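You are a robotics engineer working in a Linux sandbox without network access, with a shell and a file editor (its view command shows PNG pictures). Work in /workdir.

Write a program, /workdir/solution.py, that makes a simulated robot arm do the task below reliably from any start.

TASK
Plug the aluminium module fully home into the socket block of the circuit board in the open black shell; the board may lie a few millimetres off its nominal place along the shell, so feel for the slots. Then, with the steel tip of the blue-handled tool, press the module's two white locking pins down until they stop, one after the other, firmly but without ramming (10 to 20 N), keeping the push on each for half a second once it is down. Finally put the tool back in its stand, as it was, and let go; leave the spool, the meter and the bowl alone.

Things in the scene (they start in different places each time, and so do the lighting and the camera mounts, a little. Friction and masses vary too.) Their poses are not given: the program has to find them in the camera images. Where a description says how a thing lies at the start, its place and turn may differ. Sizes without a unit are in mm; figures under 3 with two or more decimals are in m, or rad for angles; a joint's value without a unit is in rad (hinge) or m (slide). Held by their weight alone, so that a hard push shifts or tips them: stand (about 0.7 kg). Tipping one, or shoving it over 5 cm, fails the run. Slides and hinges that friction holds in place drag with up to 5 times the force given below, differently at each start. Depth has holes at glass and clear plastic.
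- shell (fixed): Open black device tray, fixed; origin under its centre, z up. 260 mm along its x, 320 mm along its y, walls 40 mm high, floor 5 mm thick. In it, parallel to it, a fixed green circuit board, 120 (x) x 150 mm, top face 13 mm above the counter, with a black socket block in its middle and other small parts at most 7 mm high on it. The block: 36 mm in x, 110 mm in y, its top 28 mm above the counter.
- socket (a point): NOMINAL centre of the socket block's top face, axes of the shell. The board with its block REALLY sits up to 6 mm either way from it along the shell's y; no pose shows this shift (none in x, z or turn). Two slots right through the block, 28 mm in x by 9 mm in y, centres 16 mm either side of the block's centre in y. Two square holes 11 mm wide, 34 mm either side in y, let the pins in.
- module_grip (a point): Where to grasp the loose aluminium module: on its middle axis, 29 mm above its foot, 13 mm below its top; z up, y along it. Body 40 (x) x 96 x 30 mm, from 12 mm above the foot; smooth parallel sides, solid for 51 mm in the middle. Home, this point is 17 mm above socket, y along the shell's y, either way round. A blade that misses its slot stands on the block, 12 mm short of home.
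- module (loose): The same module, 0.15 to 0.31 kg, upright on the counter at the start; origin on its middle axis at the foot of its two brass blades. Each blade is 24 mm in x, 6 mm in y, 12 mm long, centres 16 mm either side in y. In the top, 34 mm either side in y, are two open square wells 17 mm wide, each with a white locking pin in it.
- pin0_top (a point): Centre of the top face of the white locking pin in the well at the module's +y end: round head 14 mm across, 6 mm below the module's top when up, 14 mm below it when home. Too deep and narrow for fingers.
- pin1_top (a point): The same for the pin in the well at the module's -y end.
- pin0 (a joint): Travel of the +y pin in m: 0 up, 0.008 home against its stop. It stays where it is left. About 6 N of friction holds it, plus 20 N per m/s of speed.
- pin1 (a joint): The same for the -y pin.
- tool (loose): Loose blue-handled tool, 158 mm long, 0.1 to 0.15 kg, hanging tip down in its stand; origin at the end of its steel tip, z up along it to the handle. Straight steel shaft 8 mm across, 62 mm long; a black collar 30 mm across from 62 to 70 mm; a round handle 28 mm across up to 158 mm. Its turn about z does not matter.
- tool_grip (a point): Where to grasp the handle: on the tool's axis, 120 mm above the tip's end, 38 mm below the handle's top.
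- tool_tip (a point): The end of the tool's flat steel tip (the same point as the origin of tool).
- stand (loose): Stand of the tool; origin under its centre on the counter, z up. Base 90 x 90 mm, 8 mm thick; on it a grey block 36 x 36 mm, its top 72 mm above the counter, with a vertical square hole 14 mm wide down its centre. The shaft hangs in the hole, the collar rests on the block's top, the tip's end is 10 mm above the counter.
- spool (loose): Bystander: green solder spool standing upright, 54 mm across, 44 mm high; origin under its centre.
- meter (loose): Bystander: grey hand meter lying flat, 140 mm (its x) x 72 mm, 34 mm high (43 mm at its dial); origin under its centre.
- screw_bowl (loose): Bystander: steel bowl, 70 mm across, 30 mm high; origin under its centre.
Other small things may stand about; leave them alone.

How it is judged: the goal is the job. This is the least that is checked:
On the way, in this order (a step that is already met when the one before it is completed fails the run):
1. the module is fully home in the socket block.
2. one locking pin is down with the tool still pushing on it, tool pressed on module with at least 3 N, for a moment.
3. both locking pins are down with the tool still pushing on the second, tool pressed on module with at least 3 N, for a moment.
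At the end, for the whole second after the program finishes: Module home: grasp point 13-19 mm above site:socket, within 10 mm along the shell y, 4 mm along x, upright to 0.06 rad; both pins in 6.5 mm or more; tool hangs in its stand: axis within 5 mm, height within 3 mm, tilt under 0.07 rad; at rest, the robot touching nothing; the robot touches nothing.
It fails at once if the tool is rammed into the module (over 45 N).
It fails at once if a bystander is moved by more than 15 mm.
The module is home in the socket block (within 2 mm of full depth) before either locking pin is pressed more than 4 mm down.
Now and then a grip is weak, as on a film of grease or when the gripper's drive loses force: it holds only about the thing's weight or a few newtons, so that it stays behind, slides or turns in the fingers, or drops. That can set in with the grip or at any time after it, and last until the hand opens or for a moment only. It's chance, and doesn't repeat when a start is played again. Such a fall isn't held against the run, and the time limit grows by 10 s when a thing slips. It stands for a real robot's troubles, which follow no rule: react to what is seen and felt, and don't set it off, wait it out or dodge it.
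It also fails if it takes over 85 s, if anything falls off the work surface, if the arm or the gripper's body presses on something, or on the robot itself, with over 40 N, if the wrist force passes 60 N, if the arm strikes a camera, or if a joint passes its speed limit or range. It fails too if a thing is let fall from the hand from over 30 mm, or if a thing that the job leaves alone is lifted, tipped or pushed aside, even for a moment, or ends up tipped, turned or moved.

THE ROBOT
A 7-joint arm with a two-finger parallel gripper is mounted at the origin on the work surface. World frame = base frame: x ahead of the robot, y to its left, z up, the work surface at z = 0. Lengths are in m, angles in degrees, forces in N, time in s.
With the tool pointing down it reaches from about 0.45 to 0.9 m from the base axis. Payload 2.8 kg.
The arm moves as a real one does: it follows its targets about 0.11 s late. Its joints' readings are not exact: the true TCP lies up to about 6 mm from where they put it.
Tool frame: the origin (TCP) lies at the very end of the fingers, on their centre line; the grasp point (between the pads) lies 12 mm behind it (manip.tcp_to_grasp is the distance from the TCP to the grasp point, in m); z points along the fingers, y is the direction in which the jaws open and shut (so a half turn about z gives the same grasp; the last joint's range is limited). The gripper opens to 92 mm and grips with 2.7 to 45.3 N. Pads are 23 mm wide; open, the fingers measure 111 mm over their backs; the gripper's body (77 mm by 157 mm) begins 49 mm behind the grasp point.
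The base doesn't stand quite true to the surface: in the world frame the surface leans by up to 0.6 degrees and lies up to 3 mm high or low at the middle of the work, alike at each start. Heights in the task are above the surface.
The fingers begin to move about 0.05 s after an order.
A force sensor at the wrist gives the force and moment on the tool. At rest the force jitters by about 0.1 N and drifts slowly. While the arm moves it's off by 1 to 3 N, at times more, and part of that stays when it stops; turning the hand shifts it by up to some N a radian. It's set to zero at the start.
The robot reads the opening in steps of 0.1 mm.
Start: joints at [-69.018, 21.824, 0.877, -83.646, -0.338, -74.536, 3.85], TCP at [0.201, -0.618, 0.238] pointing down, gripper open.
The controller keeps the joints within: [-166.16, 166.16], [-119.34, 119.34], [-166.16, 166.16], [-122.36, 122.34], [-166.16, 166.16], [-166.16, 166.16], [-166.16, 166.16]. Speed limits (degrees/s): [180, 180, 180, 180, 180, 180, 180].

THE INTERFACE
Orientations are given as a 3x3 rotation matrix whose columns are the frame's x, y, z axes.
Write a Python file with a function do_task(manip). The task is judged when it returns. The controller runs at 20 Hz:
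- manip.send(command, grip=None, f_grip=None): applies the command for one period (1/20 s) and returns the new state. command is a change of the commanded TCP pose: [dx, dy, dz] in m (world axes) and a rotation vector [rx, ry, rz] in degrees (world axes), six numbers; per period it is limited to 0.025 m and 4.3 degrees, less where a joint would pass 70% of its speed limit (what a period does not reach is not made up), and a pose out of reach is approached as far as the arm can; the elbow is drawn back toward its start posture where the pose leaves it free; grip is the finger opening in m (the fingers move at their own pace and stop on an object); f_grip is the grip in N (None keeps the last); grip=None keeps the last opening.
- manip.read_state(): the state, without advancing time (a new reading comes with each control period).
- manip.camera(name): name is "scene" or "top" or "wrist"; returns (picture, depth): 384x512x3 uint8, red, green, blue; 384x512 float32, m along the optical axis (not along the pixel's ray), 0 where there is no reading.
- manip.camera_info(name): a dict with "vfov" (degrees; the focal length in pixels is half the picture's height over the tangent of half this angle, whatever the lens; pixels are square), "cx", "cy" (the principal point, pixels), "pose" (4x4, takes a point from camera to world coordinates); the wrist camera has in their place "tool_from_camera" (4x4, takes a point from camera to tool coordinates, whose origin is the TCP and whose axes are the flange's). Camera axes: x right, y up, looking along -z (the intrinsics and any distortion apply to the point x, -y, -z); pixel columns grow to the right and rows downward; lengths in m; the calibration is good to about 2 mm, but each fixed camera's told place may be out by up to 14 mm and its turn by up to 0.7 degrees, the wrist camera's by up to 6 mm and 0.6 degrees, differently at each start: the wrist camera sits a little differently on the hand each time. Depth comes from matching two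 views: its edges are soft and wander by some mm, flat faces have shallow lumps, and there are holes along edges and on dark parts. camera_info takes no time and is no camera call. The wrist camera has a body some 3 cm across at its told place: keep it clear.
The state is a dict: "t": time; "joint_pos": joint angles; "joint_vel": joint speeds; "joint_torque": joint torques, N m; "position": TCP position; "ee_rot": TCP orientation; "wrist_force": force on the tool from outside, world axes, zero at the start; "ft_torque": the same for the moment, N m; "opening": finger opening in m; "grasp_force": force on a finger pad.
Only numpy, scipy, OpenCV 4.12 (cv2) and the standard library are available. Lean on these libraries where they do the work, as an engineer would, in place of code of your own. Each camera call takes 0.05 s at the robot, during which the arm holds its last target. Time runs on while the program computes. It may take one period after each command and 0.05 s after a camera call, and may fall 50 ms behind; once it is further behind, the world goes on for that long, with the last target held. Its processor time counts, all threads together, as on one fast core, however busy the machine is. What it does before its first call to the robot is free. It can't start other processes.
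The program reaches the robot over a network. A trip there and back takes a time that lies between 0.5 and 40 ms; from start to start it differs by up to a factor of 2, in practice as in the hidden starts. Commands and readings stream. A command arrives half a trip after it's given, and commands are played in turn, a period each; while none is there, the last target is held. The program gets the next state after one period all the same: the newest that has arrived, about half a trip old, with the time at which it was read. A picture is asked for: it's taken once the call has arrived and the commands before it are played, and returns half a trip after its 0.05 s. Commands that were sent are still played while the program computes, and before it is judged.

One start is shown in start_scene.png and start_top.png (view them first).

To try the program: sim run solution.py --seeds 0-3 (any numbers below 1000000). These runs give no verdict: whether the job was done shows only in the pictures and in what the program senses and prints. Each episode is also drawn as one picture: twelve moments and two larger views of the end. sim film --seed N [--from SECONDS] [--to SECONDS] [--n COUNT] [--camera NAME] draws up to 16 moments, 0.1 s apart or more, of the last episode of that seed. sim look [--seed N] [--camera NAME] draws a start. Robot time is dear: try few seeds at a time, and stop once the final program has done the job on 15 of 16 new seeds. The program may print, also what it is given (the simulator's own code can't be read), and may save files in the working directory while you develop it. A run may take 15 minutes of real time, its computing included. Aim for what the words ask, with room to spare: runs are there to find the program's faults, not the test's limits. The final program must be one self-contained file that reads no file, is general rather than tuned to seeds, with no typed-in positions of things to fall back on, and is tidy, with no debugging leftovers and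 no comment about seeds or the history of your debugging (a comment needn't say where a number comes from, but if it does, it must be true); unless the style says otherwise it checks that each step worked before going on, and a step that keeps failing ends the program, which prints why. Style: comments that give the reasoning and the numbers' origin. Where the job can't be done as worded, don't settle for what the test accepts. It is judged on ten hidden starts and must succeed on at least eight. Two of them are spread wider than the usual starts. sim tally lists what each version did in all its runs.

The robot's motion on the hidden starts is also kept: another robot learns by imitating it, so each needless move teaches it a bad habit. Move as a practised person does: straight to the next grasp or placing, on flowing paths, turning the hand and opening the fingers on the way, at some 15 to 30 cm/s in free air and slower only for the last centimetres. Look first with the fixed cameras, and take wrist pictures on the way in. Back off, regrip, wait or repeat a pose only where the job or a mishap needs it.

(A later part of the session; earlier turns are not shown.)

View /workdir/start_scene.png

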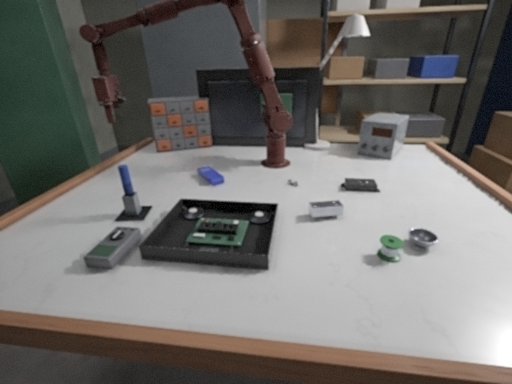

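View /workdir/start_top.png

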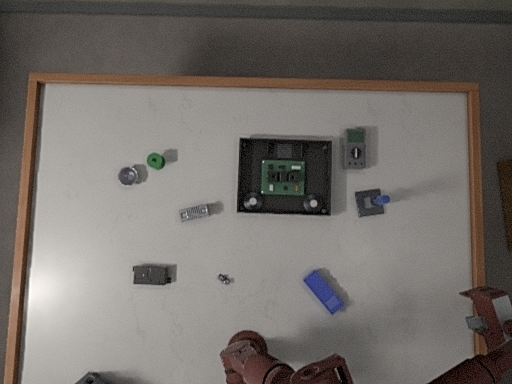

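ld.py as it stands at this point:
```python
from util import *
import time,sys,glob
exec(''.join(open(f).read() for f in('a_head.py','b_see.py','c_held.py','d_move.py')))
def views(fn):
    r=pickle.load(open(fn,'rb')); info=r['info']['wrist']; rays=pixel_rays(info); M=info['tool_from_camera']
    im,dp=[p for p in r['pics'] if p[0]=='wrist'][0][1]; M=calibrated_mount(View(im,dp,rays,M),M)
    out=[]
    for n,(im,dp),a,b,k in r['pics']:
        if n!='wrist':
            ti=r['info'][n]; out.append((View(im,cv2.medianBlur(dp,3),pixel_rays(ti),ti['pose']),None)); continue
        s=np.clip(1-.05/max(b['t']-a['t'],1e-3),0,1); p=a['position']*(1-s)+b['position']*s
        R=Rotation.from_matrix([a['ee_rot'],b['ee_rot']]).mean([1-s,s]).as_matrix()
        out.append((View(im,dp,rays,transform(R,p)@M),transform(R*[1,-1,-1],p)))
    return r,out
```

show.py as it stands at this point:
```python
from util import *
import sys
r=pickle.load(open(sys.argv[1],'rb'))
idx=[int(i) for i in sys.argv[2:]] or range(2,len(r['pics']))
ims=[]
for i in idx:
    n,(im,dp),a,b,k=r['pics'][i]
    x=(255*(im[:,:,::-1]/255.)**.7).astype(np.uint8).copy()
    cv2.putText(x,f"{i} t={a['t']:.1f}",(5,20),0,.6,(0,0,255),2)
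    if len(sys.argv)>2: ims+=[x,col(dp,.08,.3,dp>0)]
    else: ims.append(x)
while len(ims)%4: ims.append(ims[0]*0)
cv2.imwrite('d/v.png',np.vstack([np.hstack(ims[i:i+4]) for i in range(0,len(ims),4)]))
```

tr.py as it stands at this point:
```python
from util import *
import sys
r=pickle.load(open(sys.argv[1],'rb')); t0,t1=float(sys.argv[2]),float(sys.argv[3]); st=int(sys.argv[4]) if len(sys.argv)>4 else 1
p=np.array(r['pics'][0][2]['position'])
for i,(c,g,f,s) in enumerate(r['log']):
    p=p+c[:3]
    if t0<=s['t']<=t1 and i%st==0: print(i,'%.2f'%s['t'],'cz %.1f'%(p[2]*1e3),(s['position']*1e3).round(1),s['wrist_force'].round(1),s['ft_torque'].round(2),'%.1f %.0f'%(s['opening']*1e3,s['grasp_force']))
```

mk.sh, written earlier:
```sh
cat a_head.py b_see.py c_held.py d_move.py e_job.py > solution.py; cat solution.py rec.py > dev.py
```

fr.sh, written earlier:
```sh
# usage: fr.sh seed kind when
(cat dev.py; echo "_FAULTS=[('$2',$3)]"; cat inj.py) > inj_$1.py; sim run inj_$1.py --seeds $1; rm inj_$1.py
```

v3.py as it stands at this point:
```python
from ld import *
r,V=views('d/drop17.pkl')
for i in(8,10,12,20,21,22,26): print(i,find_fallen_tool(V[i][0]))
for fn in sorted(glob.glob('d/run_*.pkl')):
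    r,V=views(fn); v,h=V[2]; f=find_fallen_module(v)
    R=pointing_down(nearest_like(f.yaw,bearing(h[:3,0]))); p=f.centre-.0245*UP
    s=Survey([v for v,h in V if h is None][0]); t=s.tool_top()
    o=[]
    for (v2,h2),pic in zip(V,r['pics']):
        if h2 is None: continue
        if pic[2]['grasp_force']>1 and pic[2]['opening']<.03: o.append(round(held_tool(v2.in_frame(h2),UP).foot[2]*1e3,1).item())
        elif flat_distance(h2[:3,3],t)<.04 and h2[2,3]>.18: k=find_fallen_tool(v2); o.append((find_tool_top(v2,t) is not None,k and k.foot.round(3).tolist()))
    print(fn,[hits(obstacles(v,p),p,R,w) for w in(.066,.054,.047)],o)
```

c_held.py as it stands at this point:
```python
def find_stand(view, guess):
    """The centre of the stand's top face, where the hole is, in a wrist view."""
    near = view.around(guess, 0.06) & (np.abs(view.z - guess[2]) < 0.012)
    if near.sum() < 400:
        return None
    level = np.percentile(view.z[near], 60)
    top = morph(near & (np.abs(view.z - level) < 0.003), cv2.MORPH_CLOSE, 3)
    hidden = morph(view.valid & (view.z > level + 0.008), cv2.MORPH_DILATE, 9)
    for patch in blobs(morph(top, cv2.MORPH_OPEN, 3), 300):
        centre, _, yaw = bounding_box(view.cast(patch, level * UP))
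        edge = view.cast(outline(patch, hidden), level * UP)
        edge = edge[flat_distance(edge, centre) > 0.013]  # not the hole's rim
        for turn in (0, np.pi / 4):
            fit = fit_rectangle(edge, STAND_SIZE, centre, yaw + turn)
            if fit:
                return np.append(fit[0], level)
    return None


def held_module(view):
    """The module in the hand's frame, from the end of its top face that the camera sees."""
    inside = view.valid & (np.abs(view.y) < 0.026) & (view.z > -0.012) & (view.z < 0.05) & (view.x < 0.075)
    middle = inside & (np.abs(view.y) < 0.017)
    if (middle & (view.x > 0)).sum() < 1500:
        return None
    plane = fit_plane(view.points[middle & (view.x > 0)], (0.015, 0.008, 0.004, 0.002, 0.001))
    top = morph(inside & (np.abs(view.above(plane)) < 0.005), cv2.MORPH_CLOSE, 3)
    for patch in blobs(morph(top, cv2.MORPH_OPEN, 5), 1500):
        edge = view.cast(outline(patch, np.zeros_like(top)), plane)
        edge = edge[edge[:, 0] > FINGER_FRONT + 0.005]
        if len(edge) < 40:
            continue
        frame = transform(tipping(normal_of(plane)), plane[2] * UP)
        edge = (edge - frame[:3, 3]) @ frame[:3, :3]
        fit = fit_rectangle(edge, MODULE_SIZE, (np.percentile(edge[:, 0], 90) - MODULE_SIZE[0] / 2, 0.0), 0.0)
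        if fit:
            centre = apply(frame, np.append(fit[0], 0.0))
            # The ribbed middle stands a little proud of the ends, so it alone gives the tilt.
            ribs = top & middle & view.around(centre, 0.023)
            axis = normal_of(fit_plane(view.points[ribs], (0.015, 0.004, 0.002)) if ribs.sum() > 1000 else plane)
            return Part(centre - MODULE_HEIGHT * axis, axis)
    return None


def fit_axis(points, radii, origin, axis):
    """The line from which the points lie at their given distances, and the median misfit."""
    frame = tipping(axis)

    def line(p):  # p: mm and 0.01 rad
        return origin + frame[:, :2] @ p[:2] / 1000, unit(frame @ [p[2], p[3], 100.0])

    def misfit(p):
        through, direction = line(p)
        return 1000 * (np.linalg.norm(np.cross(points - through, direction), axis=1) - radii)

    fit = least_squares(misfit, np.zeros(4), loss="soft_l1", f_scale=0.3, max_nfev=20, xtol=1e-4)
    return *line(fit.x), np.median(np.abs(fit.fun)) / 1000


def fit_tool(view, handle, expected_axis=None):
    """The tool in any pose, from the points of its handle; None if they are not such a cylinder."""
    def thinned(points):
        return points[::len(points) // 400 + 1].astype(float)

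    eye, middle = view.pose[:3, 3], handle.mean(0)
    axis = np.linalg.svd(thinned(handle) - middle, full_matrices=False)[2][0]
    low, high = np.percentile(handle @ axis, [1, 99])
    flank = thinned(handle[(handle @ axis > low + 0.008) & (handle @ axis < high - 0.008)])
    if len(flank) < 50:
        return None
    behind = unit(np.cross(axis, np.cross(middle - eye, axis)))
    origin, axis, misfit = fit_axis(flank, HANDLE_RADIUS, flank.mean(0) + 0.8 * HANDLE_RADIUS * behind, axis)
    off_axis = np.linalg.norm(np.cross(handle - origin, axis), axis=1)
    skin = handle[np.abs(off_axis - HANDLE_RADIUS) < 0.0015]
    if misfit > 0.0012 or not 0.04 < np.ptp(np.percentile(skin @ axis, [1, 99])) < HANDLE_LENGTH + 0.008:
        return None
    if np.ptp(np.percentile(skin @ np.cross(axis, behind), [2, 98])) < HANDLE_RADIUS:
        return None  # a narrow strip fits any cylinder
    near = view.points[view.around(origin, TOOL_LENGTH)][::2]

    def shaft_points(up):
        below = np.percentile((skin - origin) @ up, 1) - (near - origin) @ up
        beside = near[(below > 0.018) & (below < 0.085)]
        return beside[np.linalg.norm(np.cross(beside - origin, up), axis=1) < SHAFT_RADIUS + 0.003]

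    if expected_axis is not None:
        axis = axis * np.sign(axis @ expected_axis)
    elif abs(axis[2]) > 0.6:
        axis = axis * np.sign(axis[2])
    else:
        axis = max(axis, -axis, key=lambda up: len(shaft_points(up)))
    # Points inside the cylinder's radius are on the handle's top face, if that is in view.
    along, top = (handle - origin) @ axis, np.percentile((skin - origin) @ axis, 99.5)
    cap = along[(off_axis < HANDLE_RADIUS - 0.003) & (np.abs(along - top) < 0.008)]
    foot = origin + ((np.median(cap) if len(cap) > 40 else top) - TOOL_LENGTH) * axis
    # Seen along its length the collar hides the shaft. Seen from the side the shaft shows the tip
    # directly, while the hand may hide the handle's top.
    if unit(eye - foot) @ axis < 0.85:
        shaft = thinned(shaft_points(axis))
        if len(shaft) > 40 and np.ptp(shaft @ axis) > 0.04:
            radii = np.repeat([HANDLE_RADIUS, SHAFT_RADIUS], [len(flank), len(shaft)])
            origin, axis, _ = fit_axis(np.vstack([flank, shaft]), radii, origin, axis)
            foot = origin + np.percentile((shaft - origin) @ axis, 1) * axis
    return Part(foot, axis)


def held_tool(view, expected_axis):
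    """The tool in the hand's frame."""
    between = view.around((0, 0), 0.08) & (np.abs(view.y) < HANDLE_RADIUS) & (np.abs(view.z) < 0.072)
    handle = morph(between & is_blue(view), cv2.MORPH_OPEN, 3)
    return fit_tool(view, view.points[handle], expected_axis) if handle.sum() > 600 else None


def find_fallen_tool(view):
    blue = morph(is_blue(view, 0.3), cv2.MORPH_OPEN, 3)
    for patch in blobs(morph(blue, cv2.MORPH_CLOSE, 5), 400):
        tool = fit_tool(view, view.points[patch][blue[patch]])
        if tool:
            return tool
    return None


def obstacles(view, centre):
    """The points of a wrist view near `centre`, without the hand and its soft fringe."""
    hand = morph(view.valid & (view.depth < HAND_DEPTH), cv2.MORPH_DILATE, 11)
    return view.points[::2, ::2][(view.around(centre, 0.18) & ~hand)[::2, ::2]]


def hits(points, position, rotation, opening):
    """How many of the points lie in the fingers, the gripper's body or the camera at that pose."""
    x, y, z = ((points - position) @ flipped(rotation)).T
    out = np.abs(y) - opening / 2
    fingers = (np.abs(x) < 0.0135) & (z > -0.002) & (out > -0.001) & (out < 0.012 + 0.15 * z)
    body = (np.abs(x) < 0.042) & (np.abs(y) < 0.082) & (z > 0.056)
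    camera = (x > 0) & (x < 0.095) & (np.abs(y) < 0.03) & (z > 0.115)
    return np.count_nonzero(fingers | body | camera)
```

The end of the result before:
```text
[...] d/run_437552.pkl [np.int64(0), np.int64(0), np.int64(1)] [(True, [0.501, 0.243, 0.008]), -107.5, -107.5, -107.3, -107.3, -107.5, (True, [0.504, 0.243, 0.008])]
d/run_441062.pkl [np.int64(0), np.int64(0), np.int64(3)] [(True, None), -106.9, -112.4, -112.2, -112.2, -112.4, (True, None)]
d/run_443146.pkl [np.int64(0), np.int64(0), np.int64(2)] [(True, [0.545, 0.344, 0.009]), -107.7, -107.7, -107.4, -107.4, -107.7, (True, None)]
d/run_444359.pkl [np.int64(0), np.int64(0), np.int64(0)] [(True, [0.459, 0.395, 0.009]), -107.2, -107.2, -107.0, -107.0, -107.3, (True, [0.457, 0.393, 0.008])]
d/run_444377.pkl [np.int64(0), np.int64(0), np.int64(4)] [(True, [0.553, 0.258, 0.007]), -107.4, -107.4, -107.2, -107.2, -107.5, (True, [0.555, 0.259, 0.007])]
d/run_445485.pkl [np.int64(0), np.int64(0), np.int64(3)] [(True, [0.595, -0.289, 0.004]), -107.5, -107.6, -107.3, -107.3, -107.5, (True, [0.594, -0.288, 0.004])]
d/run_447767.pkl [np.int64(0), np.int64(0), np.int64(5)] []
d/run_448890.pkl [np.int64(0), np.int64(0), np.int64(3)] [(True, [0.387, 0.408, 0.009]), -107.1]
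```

```bash
cd /workdir; cat > v3.py <<'E'
from ld import *
r,V=views('d/drop17.pkl'); ims=[]
for i in(8,10,21,26):
    view=V[i][0]
    blue = morph(is_blue(view,.3), cv2.MORPH_OPEN, 3)
    ims.append(np.vstack([view.picture[:,:,::-1],np.dstack([blue*255]*3).astype(np.uint8),col(view.z,0,.06,view.valid)]))
    for patch in blobs(morph(blue, cv2.MORPH_CLOSE, 5), 400):
        handle=view.points[patch][blue[patch]]; eye, middle = view.pose[:3, 3], handle.mean(0)
        axis = np.linalg.svd(handle - middle, full_matrices=False)[2][0]
        low, high = np.percentile(handle @ axis, [1, 99]); flank = (handle[(handle @ axis > low + 0.008) & (handle @ axis < high - 0.008)])[::3].astype(float)
        behind = unit(np.cross(axis, np.cross(middle - eye, axis)))
        o,a,m=fit_axis(flank, HANDLE_RADIUS, flank.mean(0) + 0.8 * HANDLE_RADIUS * behind, axis)
        off=np.linalg.norm(np.cross(handle-o,a),axis=1); skin=handle[abs(off-.014)<.0015]
        print(i,len(handle),len(skin),m,np.percentile((skin-o)@a,[0,1,3,97,99,100]))
cv2.imwrite('d/v.png',np.hstack(ims))
E
python3 v3.py
```

View /workdir/d/v.png

```text
8 3120 2715 0.0005582357115472957 [-0.0524 -0.0483 -0.0368  0.0462  0.0484  0.0499]
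10 2590 2227 0.0005019112107923409 [-0.0516 -0.0456 -0.0369  0.0465  0.0485  0.0497]
21 2682 2303 0.0004792215451932474 [-0.0481 -0.0467 -0.0446  0.0388  0.0507  0.0625]
26 2408 2078 0.0005261858041607999 [-0.0483 -0.047  -0.045   0.0386  0.051   0.0585]
```

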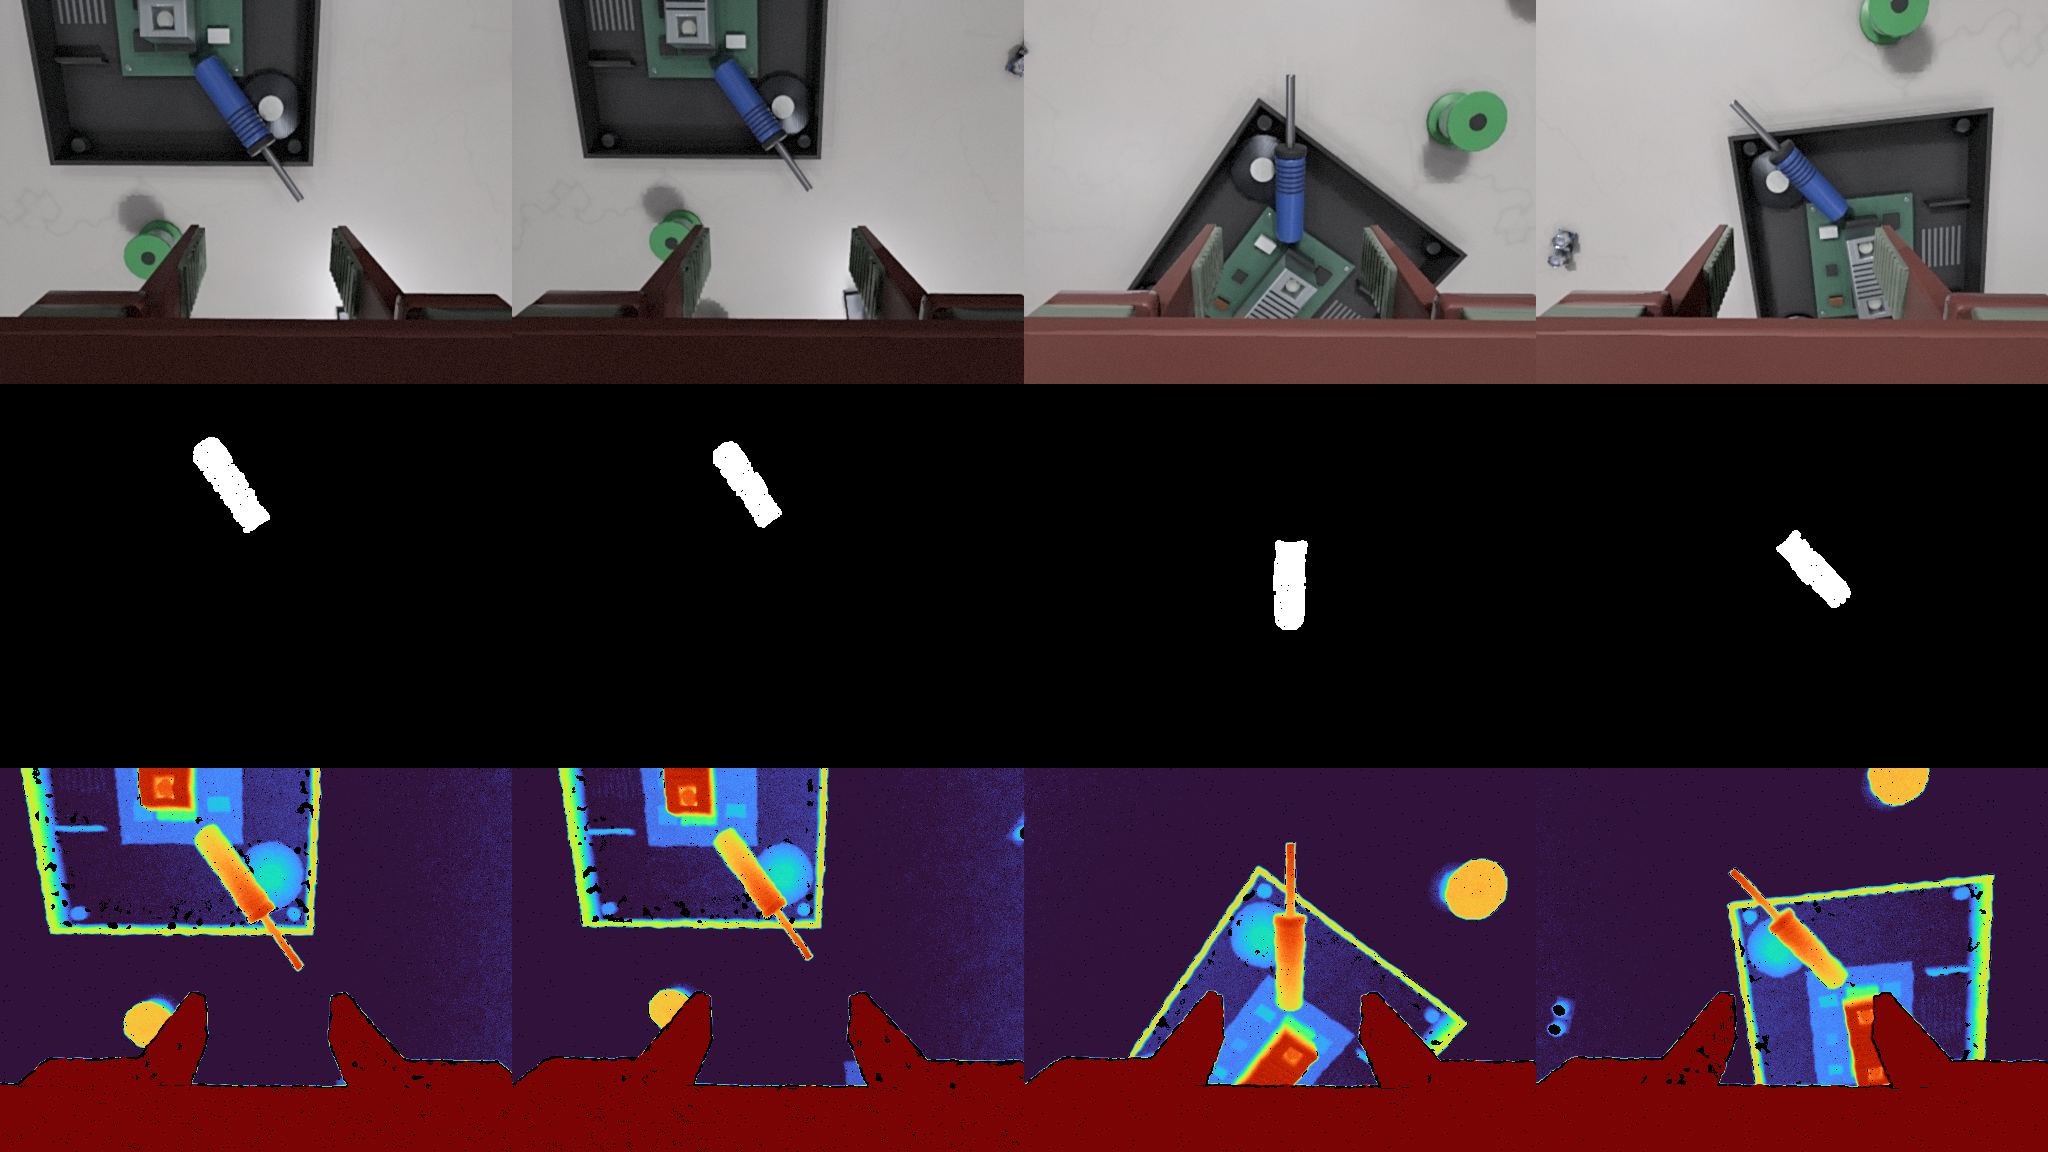

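```bash
cd /workdir; sed -i 's/np.ptp(np.percentile(skin @ axis, \[1, 99\])) < HANDLE_LENGTH + 0.008/np.ptp(np.percentile(skin @ axis, [5, 95])) < HANDLE_LENGTH + 0.005/' c_held.py; sh mk.sh; cat > v3.py <<'E'
from ld import *
r,V=views('d/drop17.pkl')
for i in(8,10,12,20,21,22,26): print(i,find_fallen_tool(V[i][0]))
E
python3 v3.py;  sh fr.sh 17 dropT 1.9; sh fr.sh 18 dropM 1.2; sh fr.sh 19 greaseT 1.5
```

```text
8 Part(foot=array([0.4797, 0.2088, 0.048 ]), axis=array([ 0.5307, -0.8318, -0.1627]))
10 Part(foot=array([0.4792, 0.2086, 0.048 ]), axis=array([ 0.5329, -0.8305, -0.1619]))
12 Part(foot=array([0.4785, 0.2104, 0.0484]), axis=array([ 0.5305, -0.8322, -0.1614]))
20 Part(foot=array([0.4782, 0.2101, 0.0479]), axis=array([ 0.5323, -0.8311, -0.1612]))
21 Part(foot=array([0.4805, 0.2077, 0.0483]), axis=array([ 0.5323, -0.8307, -0.1631]))
22 Part(foot=array([0.4781, 0.2097, 0.0474]), axis=array([ 0.5332, -0.8292, -0.1678]))
26 Part(foot=array([0.4793, 0.2067, 0.0479]), axis=array([ 0.5335, -0.8306, -0.1597]))
seed 17: ran (50.43 s, 0.05 s of it while the program computed)
  peaks (forces smoothed over 0.04 s; joint_speed as a share of its limit): {'wrist_N': 17.36, 'joint_speed': 0.49}
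  printed:
    14.2 s: the grip gave way
    14.5 s: it slipped out of the fingers
    saved 448890
    push9 True over-lowest 3.6 t8.0 | push3 False over-lowest -0.1 t27.0 | push3 True over-lowest 7.6 t28.2 | push17 True over-lowest 4.1 t38.5 | push17 True over-lowest 4.6 t42.3 | push3 False over-lowest -0.2 t46.3 | push3 True over-lowest 3.3 t47.7
seed 17 drawn, picture: /workdir/pics/film_34_17.png
1 run
seed 18: ran (11.35 s)
  peaks (forces smoothed over 0.04 s; joint_speed as a share of its limit): {'wrist_N': 2.95, 'joint_speed': 0.42}
  printed:
    5.2 s: the grip gave way
    5.5 s: it slipped out of the fingers
    7.8 s: cannot see the module with its top up
    8.5 s: cannot see the module with its top up
    9.2 s: cannot see the module with its top up
    Giving up: cannot see the module with its top up
    saved 428593
seed 18 drawn, picture: /workdir/pics/film_35_18.png
1 run
seed 19: ran (47.65 s, 0.05 s of it while the program computed)
  peaks (forces smoothed over 0.04 s; joint_speed as a share of its limit): {'wrist_N': 17.45, 'joint_speed': 0.24}
  printed:
    20.6 s: the tool slides through the fingers
    saved 447767
    push9 True over-lowest 3.7 t10.5 | push17 False over-lowest -0.0 t20.6 | push3 False over-lowest -0.4 t24.6 | push3 True over-lowest 2.2 t26.4 | push17 True over-lowest 4.0 t35.3 | push17 True over-lowest 4.0 t39.5 | push3 False over-lowest -0.2 t43.5 | push3 True over-lowest 2.9 t44.9
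seed 19 drawn, picture: /workdir/pics/film_36_19.png
1 run
```

```bash
cd /workdir; python3 show.py d/run_428593.pkl 3 4 5 6; cp d/run_428593.pkl d/drop18.pkl; sim film --seed 17 --from 14 --to 32 --n 16
```

View /workdir/d/v.png

```text
picture: /workdir/pics/part_0_17.png
```

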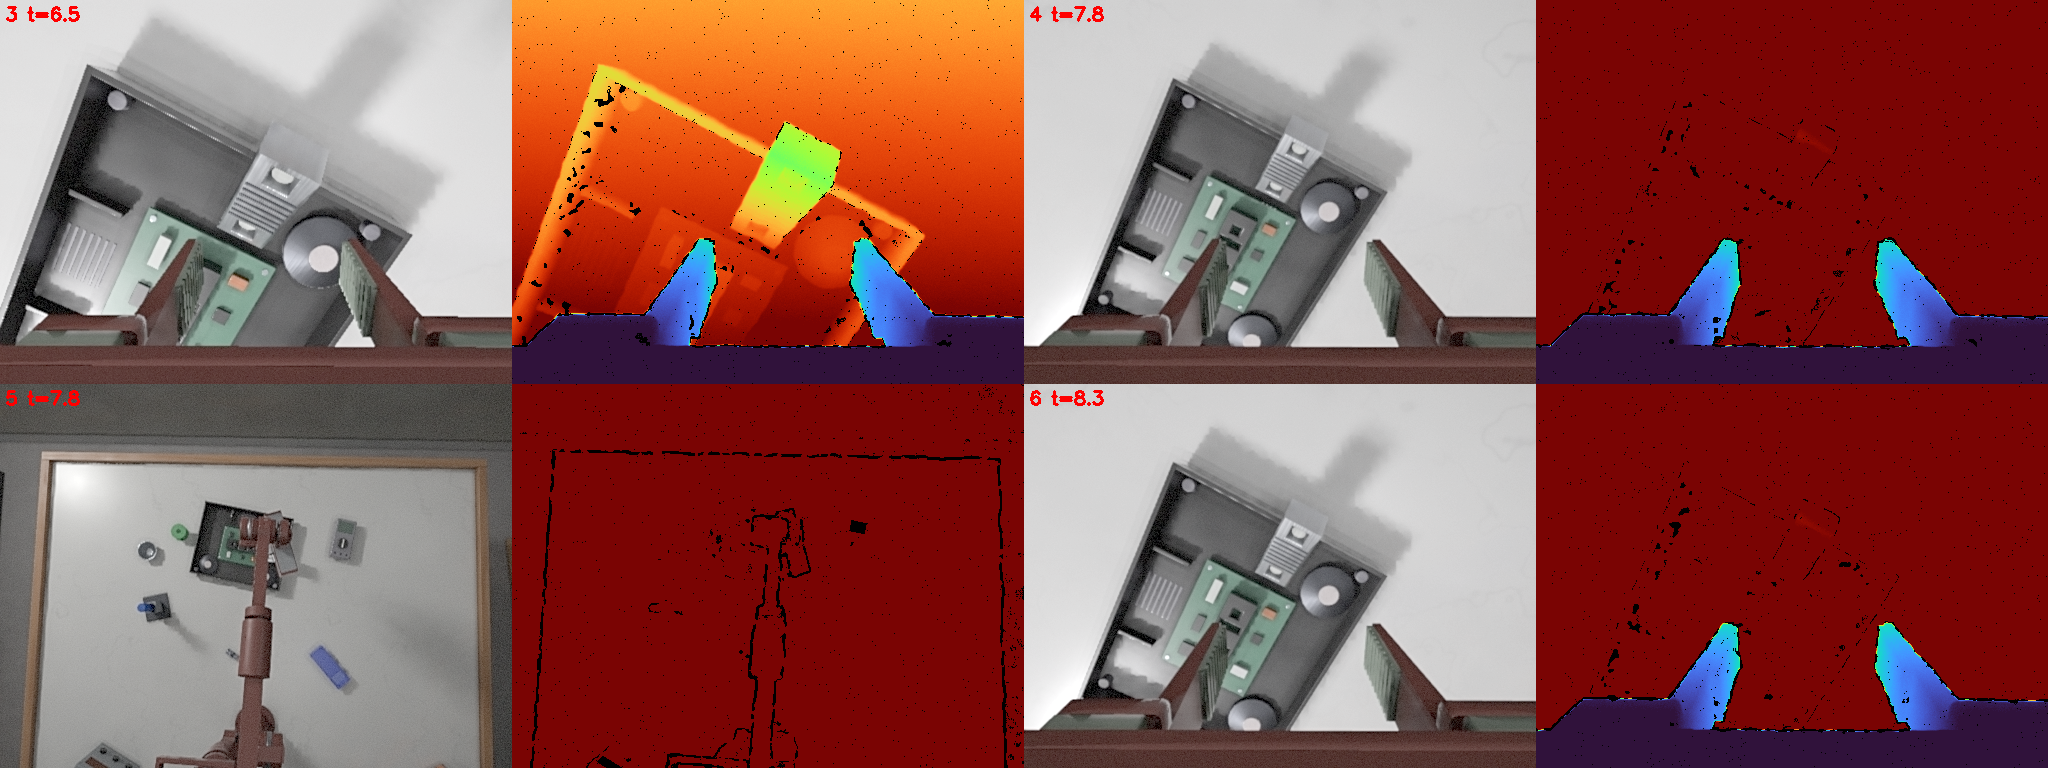

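View /workdir/pics/part_0_17.png

```bash
cd /workdir; python3 tr.py d/run_448890.pkl 25.5 29.5 2;  python3 show.py d/run_448890.pkl 10 11 12 13 14 15; cat > v3.py <<'E'
from ld import *
r,V=views('d/drop18.pkl'); ims=[]
for i in(3,4):
    view=V[i][0]
    smooth = View(view.picture, cv2.medianBlur(view.depth, 5), view.rays, view.pose)
    normals = np.cross(cv2.Sobel(smooth.points, cv2.CV_32F, 1, 0, ksize=5),cv2.Sobel(smooth.points, cv2.CV_32F, 0, 1, ksize=5))
    faces_up = np.abs(normals[..., 2]) > 0.75 * np.linalg.norm(normals, axis=2)
    raised = smooth.valid & (smooth.z >  0.022) & (smooth.z < 0.095)
    m=morph(faces_up & raised, cv2.MORPH_OPEN, 3)
    n=normals/(np.linalg.norm(normals,axis=2,keepdims=True)+1e-12)
    ims.append(np.hstack([np.uint8(n*127+128),np.dstack([m*255]*3).astype(np.uint8),col(view.z,0.0,.1,view.valid)]))
cv2.imwrite('d/v2.png',np.vstack(ims))
E
python3 v3.py
```

View /workdir/d/v2.png

View /workdir/d/v.png

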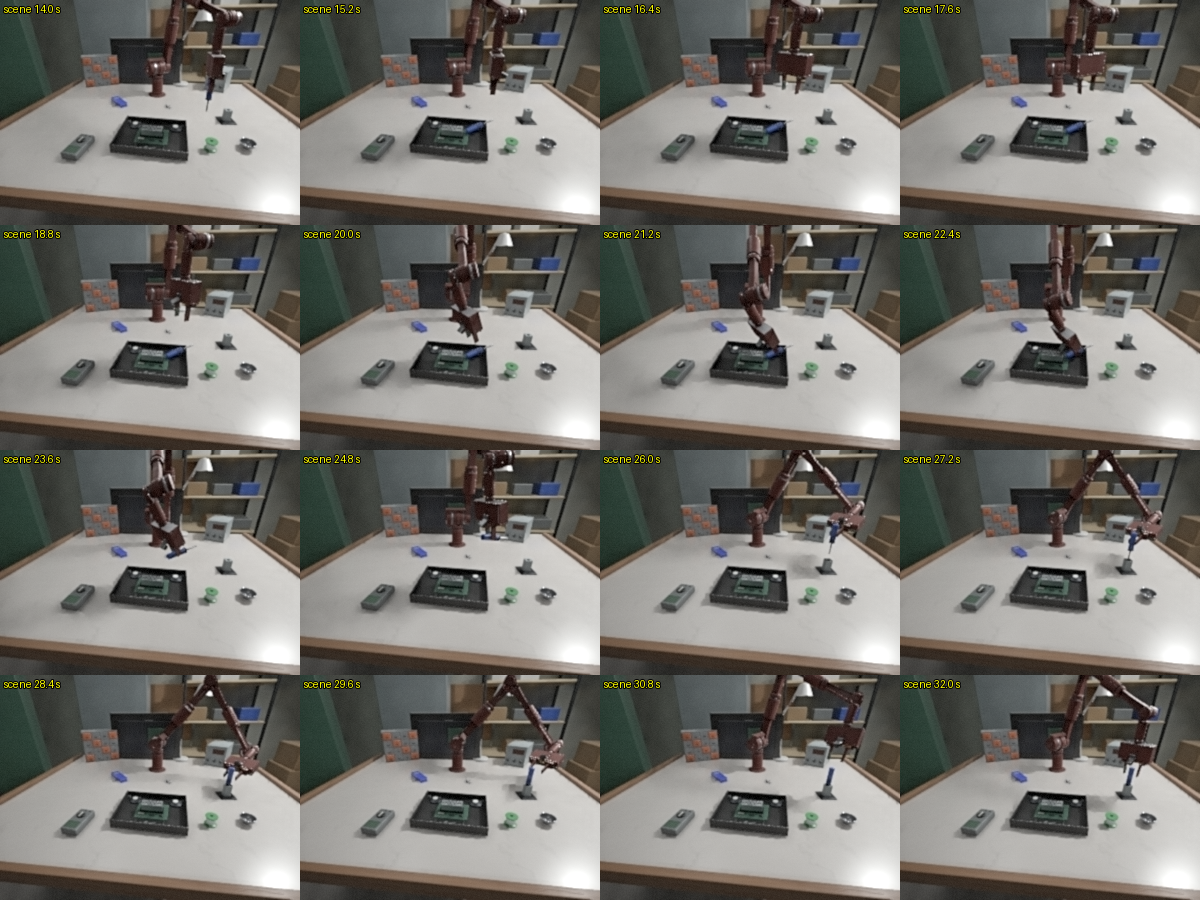

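```text
490 25.53 cz 216.8 [428.5 326.3 221.4] [ 1.2  0.4 -1.2] [ 0.44  0.37 -0.02] 26.8 45
492 25.63 cz 216.8 [417.8 345.4 220.4] [-1.4 -0.7  0.8] [ 0.47  0.43 -0.02] 26.8 45
494 25.73 cz 216.5 [407.  366.4 220. ] [ 0.5 -1.1 -0.9] [ 0.55  0.53 -0.01] 26.8 45
496 25.83 cz 213.1 [397.4 385.1 219.2] [-2.1  1.1 -2.1] [ 0.56  0.56 -0.  ] 26.8 45
498 26.02 cz 206.4 [387.2 404.  212.4] [-0.5  0.1 -1.4] [ 0.64  0.67 -0.01] 26.8 45
500 26.12 cz 200.5 [388.5 405.3 211.4] [ 0.8 -0.5 -1.3] [0.55 0.54 0.04] 26.8 45
502 26.22 cz 196.3 [388.7 405.6 205.9] [ 1.  -0.3 -1.9] [ 0.6  0.6 -0. ] 26.8 45
504 26.32 cz 190.9 [389.8 405.7 201.4] [ 0.3  0.5 -1. ] [ 0.55  0.57 -0.01] 26.8 45
506 26.42 cz 184.7 [390.2 405.5 196. ] [-0.2 -0.2 -1. ] [ 0.55  0.58 -0.01] 26.8 45
508 26.52 cz 179.6 [390.3 405.5 189.8] [-0.2  0.7 -0.3] [ 0.58  0.6  -0.01] 26.8 45
510 26.62 cz 176.7 [390.2 405.4 184.3] [ 0.3  0.8 -0.4] [ 0.58  0.59 -0.01] 26.8 45
512 26.72 cz 173.9 [390.  405.1 180.5] [-0.   0.4 -0.2] [ 0.59  0.59 -0.03] 26.8 45
514 26.82 cz 171.9 [390.  405.1 177.7] [-0.1  0.4 -0.7] [ 0.57  0.58 -0.02] 26.8 45
516 26.92 cz 169.9 [390.  405.2 175.6] [-0.   0.5 -1.1] [ 0.57  0.59 -0.  ] 26.8 45
518 27.02 cz 167.9 [390.  405.2 173.6] [-0.1 -0.1 -0.5] [ 0.58  0.58 -0.01] 26.8 45
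520 27.12 cz 167.6 [389.9 405.2 171.7] [ 0.4 -0.5 -1.4] [0.57 0.61 0.  ] 26.8 45
522 27.22 cz 165.1 [390.  405.2 170.9] [-0.1 -0.1 -1. ] [ 0.57  0.58 -0.  ] 26.8 45
524 27.32 cz 159.3 [390.  405.2 168.9] [-0.4 -0.3 -1.3] [ 0.55  0.56 -0.01] 26.8 45
526 27.42 cz 150.6 [390.  405.1 163.9] [-0.3 -0.9  0.1] [ 0.56  0.58 -0.01] 26.8 45
528 27.52 cz 140.7 [390.  405.1 155.9] [ 0.4 -0.1 -0.2] [ 0.58  0.59 -0.  ] 26.8 45
530 27.62 cz 130.7 [390.  405.1 146.1] [ 0.2 -0.5 -1.2] [ 0.58  0.57 -0.01] 26.8 45
532 27.72 cz 121.9 [390.  405.  136.1] [-0.8  0.2 -1.1] [ 0.57  0.58 -0.02] 26.8 45
534 27.82 cz 116.0 [389.9 404.7 126.9] [ 0.2  0.1 -0.8] [ 0.61  0.6  -0.01] 26.8 45
536 27.92 cz 113.5 [389.8 404.4 120.3] [ 0.8 -0.2 -1.6] [ 0.59  0.61 -0.02] 26.8 45
538 28.02 cz 112.1 [390.2 404.5 118.3] [-0.2 -0.4  3. ] [ 0.07  0.16 -0.12] 26.8 45
540 28.12 cz 112.3 [390.6 404.5 118.3] [-0.9 -0.4  6.1] [-0.23 -0.1  -0.12] 27.0 45
542 28.22 cz 112.7 [390.6 404.5 118.3] [-0.8 -0.2  5.5] [-0.26 -0.08 -0.12] 27.0 45
544 28.32 cz 113.8 [390.1 404.7 116.1] [-0.5 -0.6 -0.4] [ 0.43  0.44 -0.02] 37.3 0
546 28.42 cz 114.7 [389.7 404.7 116.6] [-0.3 -0.1 -0. ] [0.41 0.42 0.  ] 56.0 0
548 28.52 cz 114.9 [389.8 404.7 117.6] [-0.  -0.5  0.5] [0.39 0.39 0.01] 59.5 0
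550 28.62 cz 116.1 [389.5 404.8 118. ] [ 0.2 -0.1  0.3] [ 0.38  0.39 -0.01] 60.0 0
552 28.72 cz 118.6 [388.4 406.  118.8] [ 0.5 -0.4  0.7] [ 0.39  0.39 -0.01] 60.0 0
554 28.82 cz 122.4 [385.5 408.7 121.2] [ 1.1 -1.4  0.5] [ 0.37  0.39 -0.03] 60.0 0
556 28.92 cz 126.7 [378.2 415.7 124.7] [ 0.4 -0.2  1.5] [ 0.41  0.39 -0.  ] 60.0 0
558 29.02 cz 130.7 [369.4 424.1 128.8] [-0.2  1.2  1.5] [ 0.42  0.39 -0.01] 60.0 0
560 29.12 cz 133.9 [360.2 432.6 132.9] [-0.7 -0.6 -0. ] [ 0.41  0.4  -0.02] 60.0 0
562 29.22 cz 135.7 [352.4 439.8 136.1] [0.6 0.2 0.5] [ 0.4   0.4  -0.02] 60.0 0
564 29.32 cz 136.3 [349.  442.9 138.4] [-0.3  0.4  1.1] [ 0.39  0.42 -0.02] 60.0 0
566 29.42 cz 136.4 [348.1 443.7 139.3] [ 0.2 -0.3  0.4] [ 0.39  0.4  -0.02] 60.0 0
```

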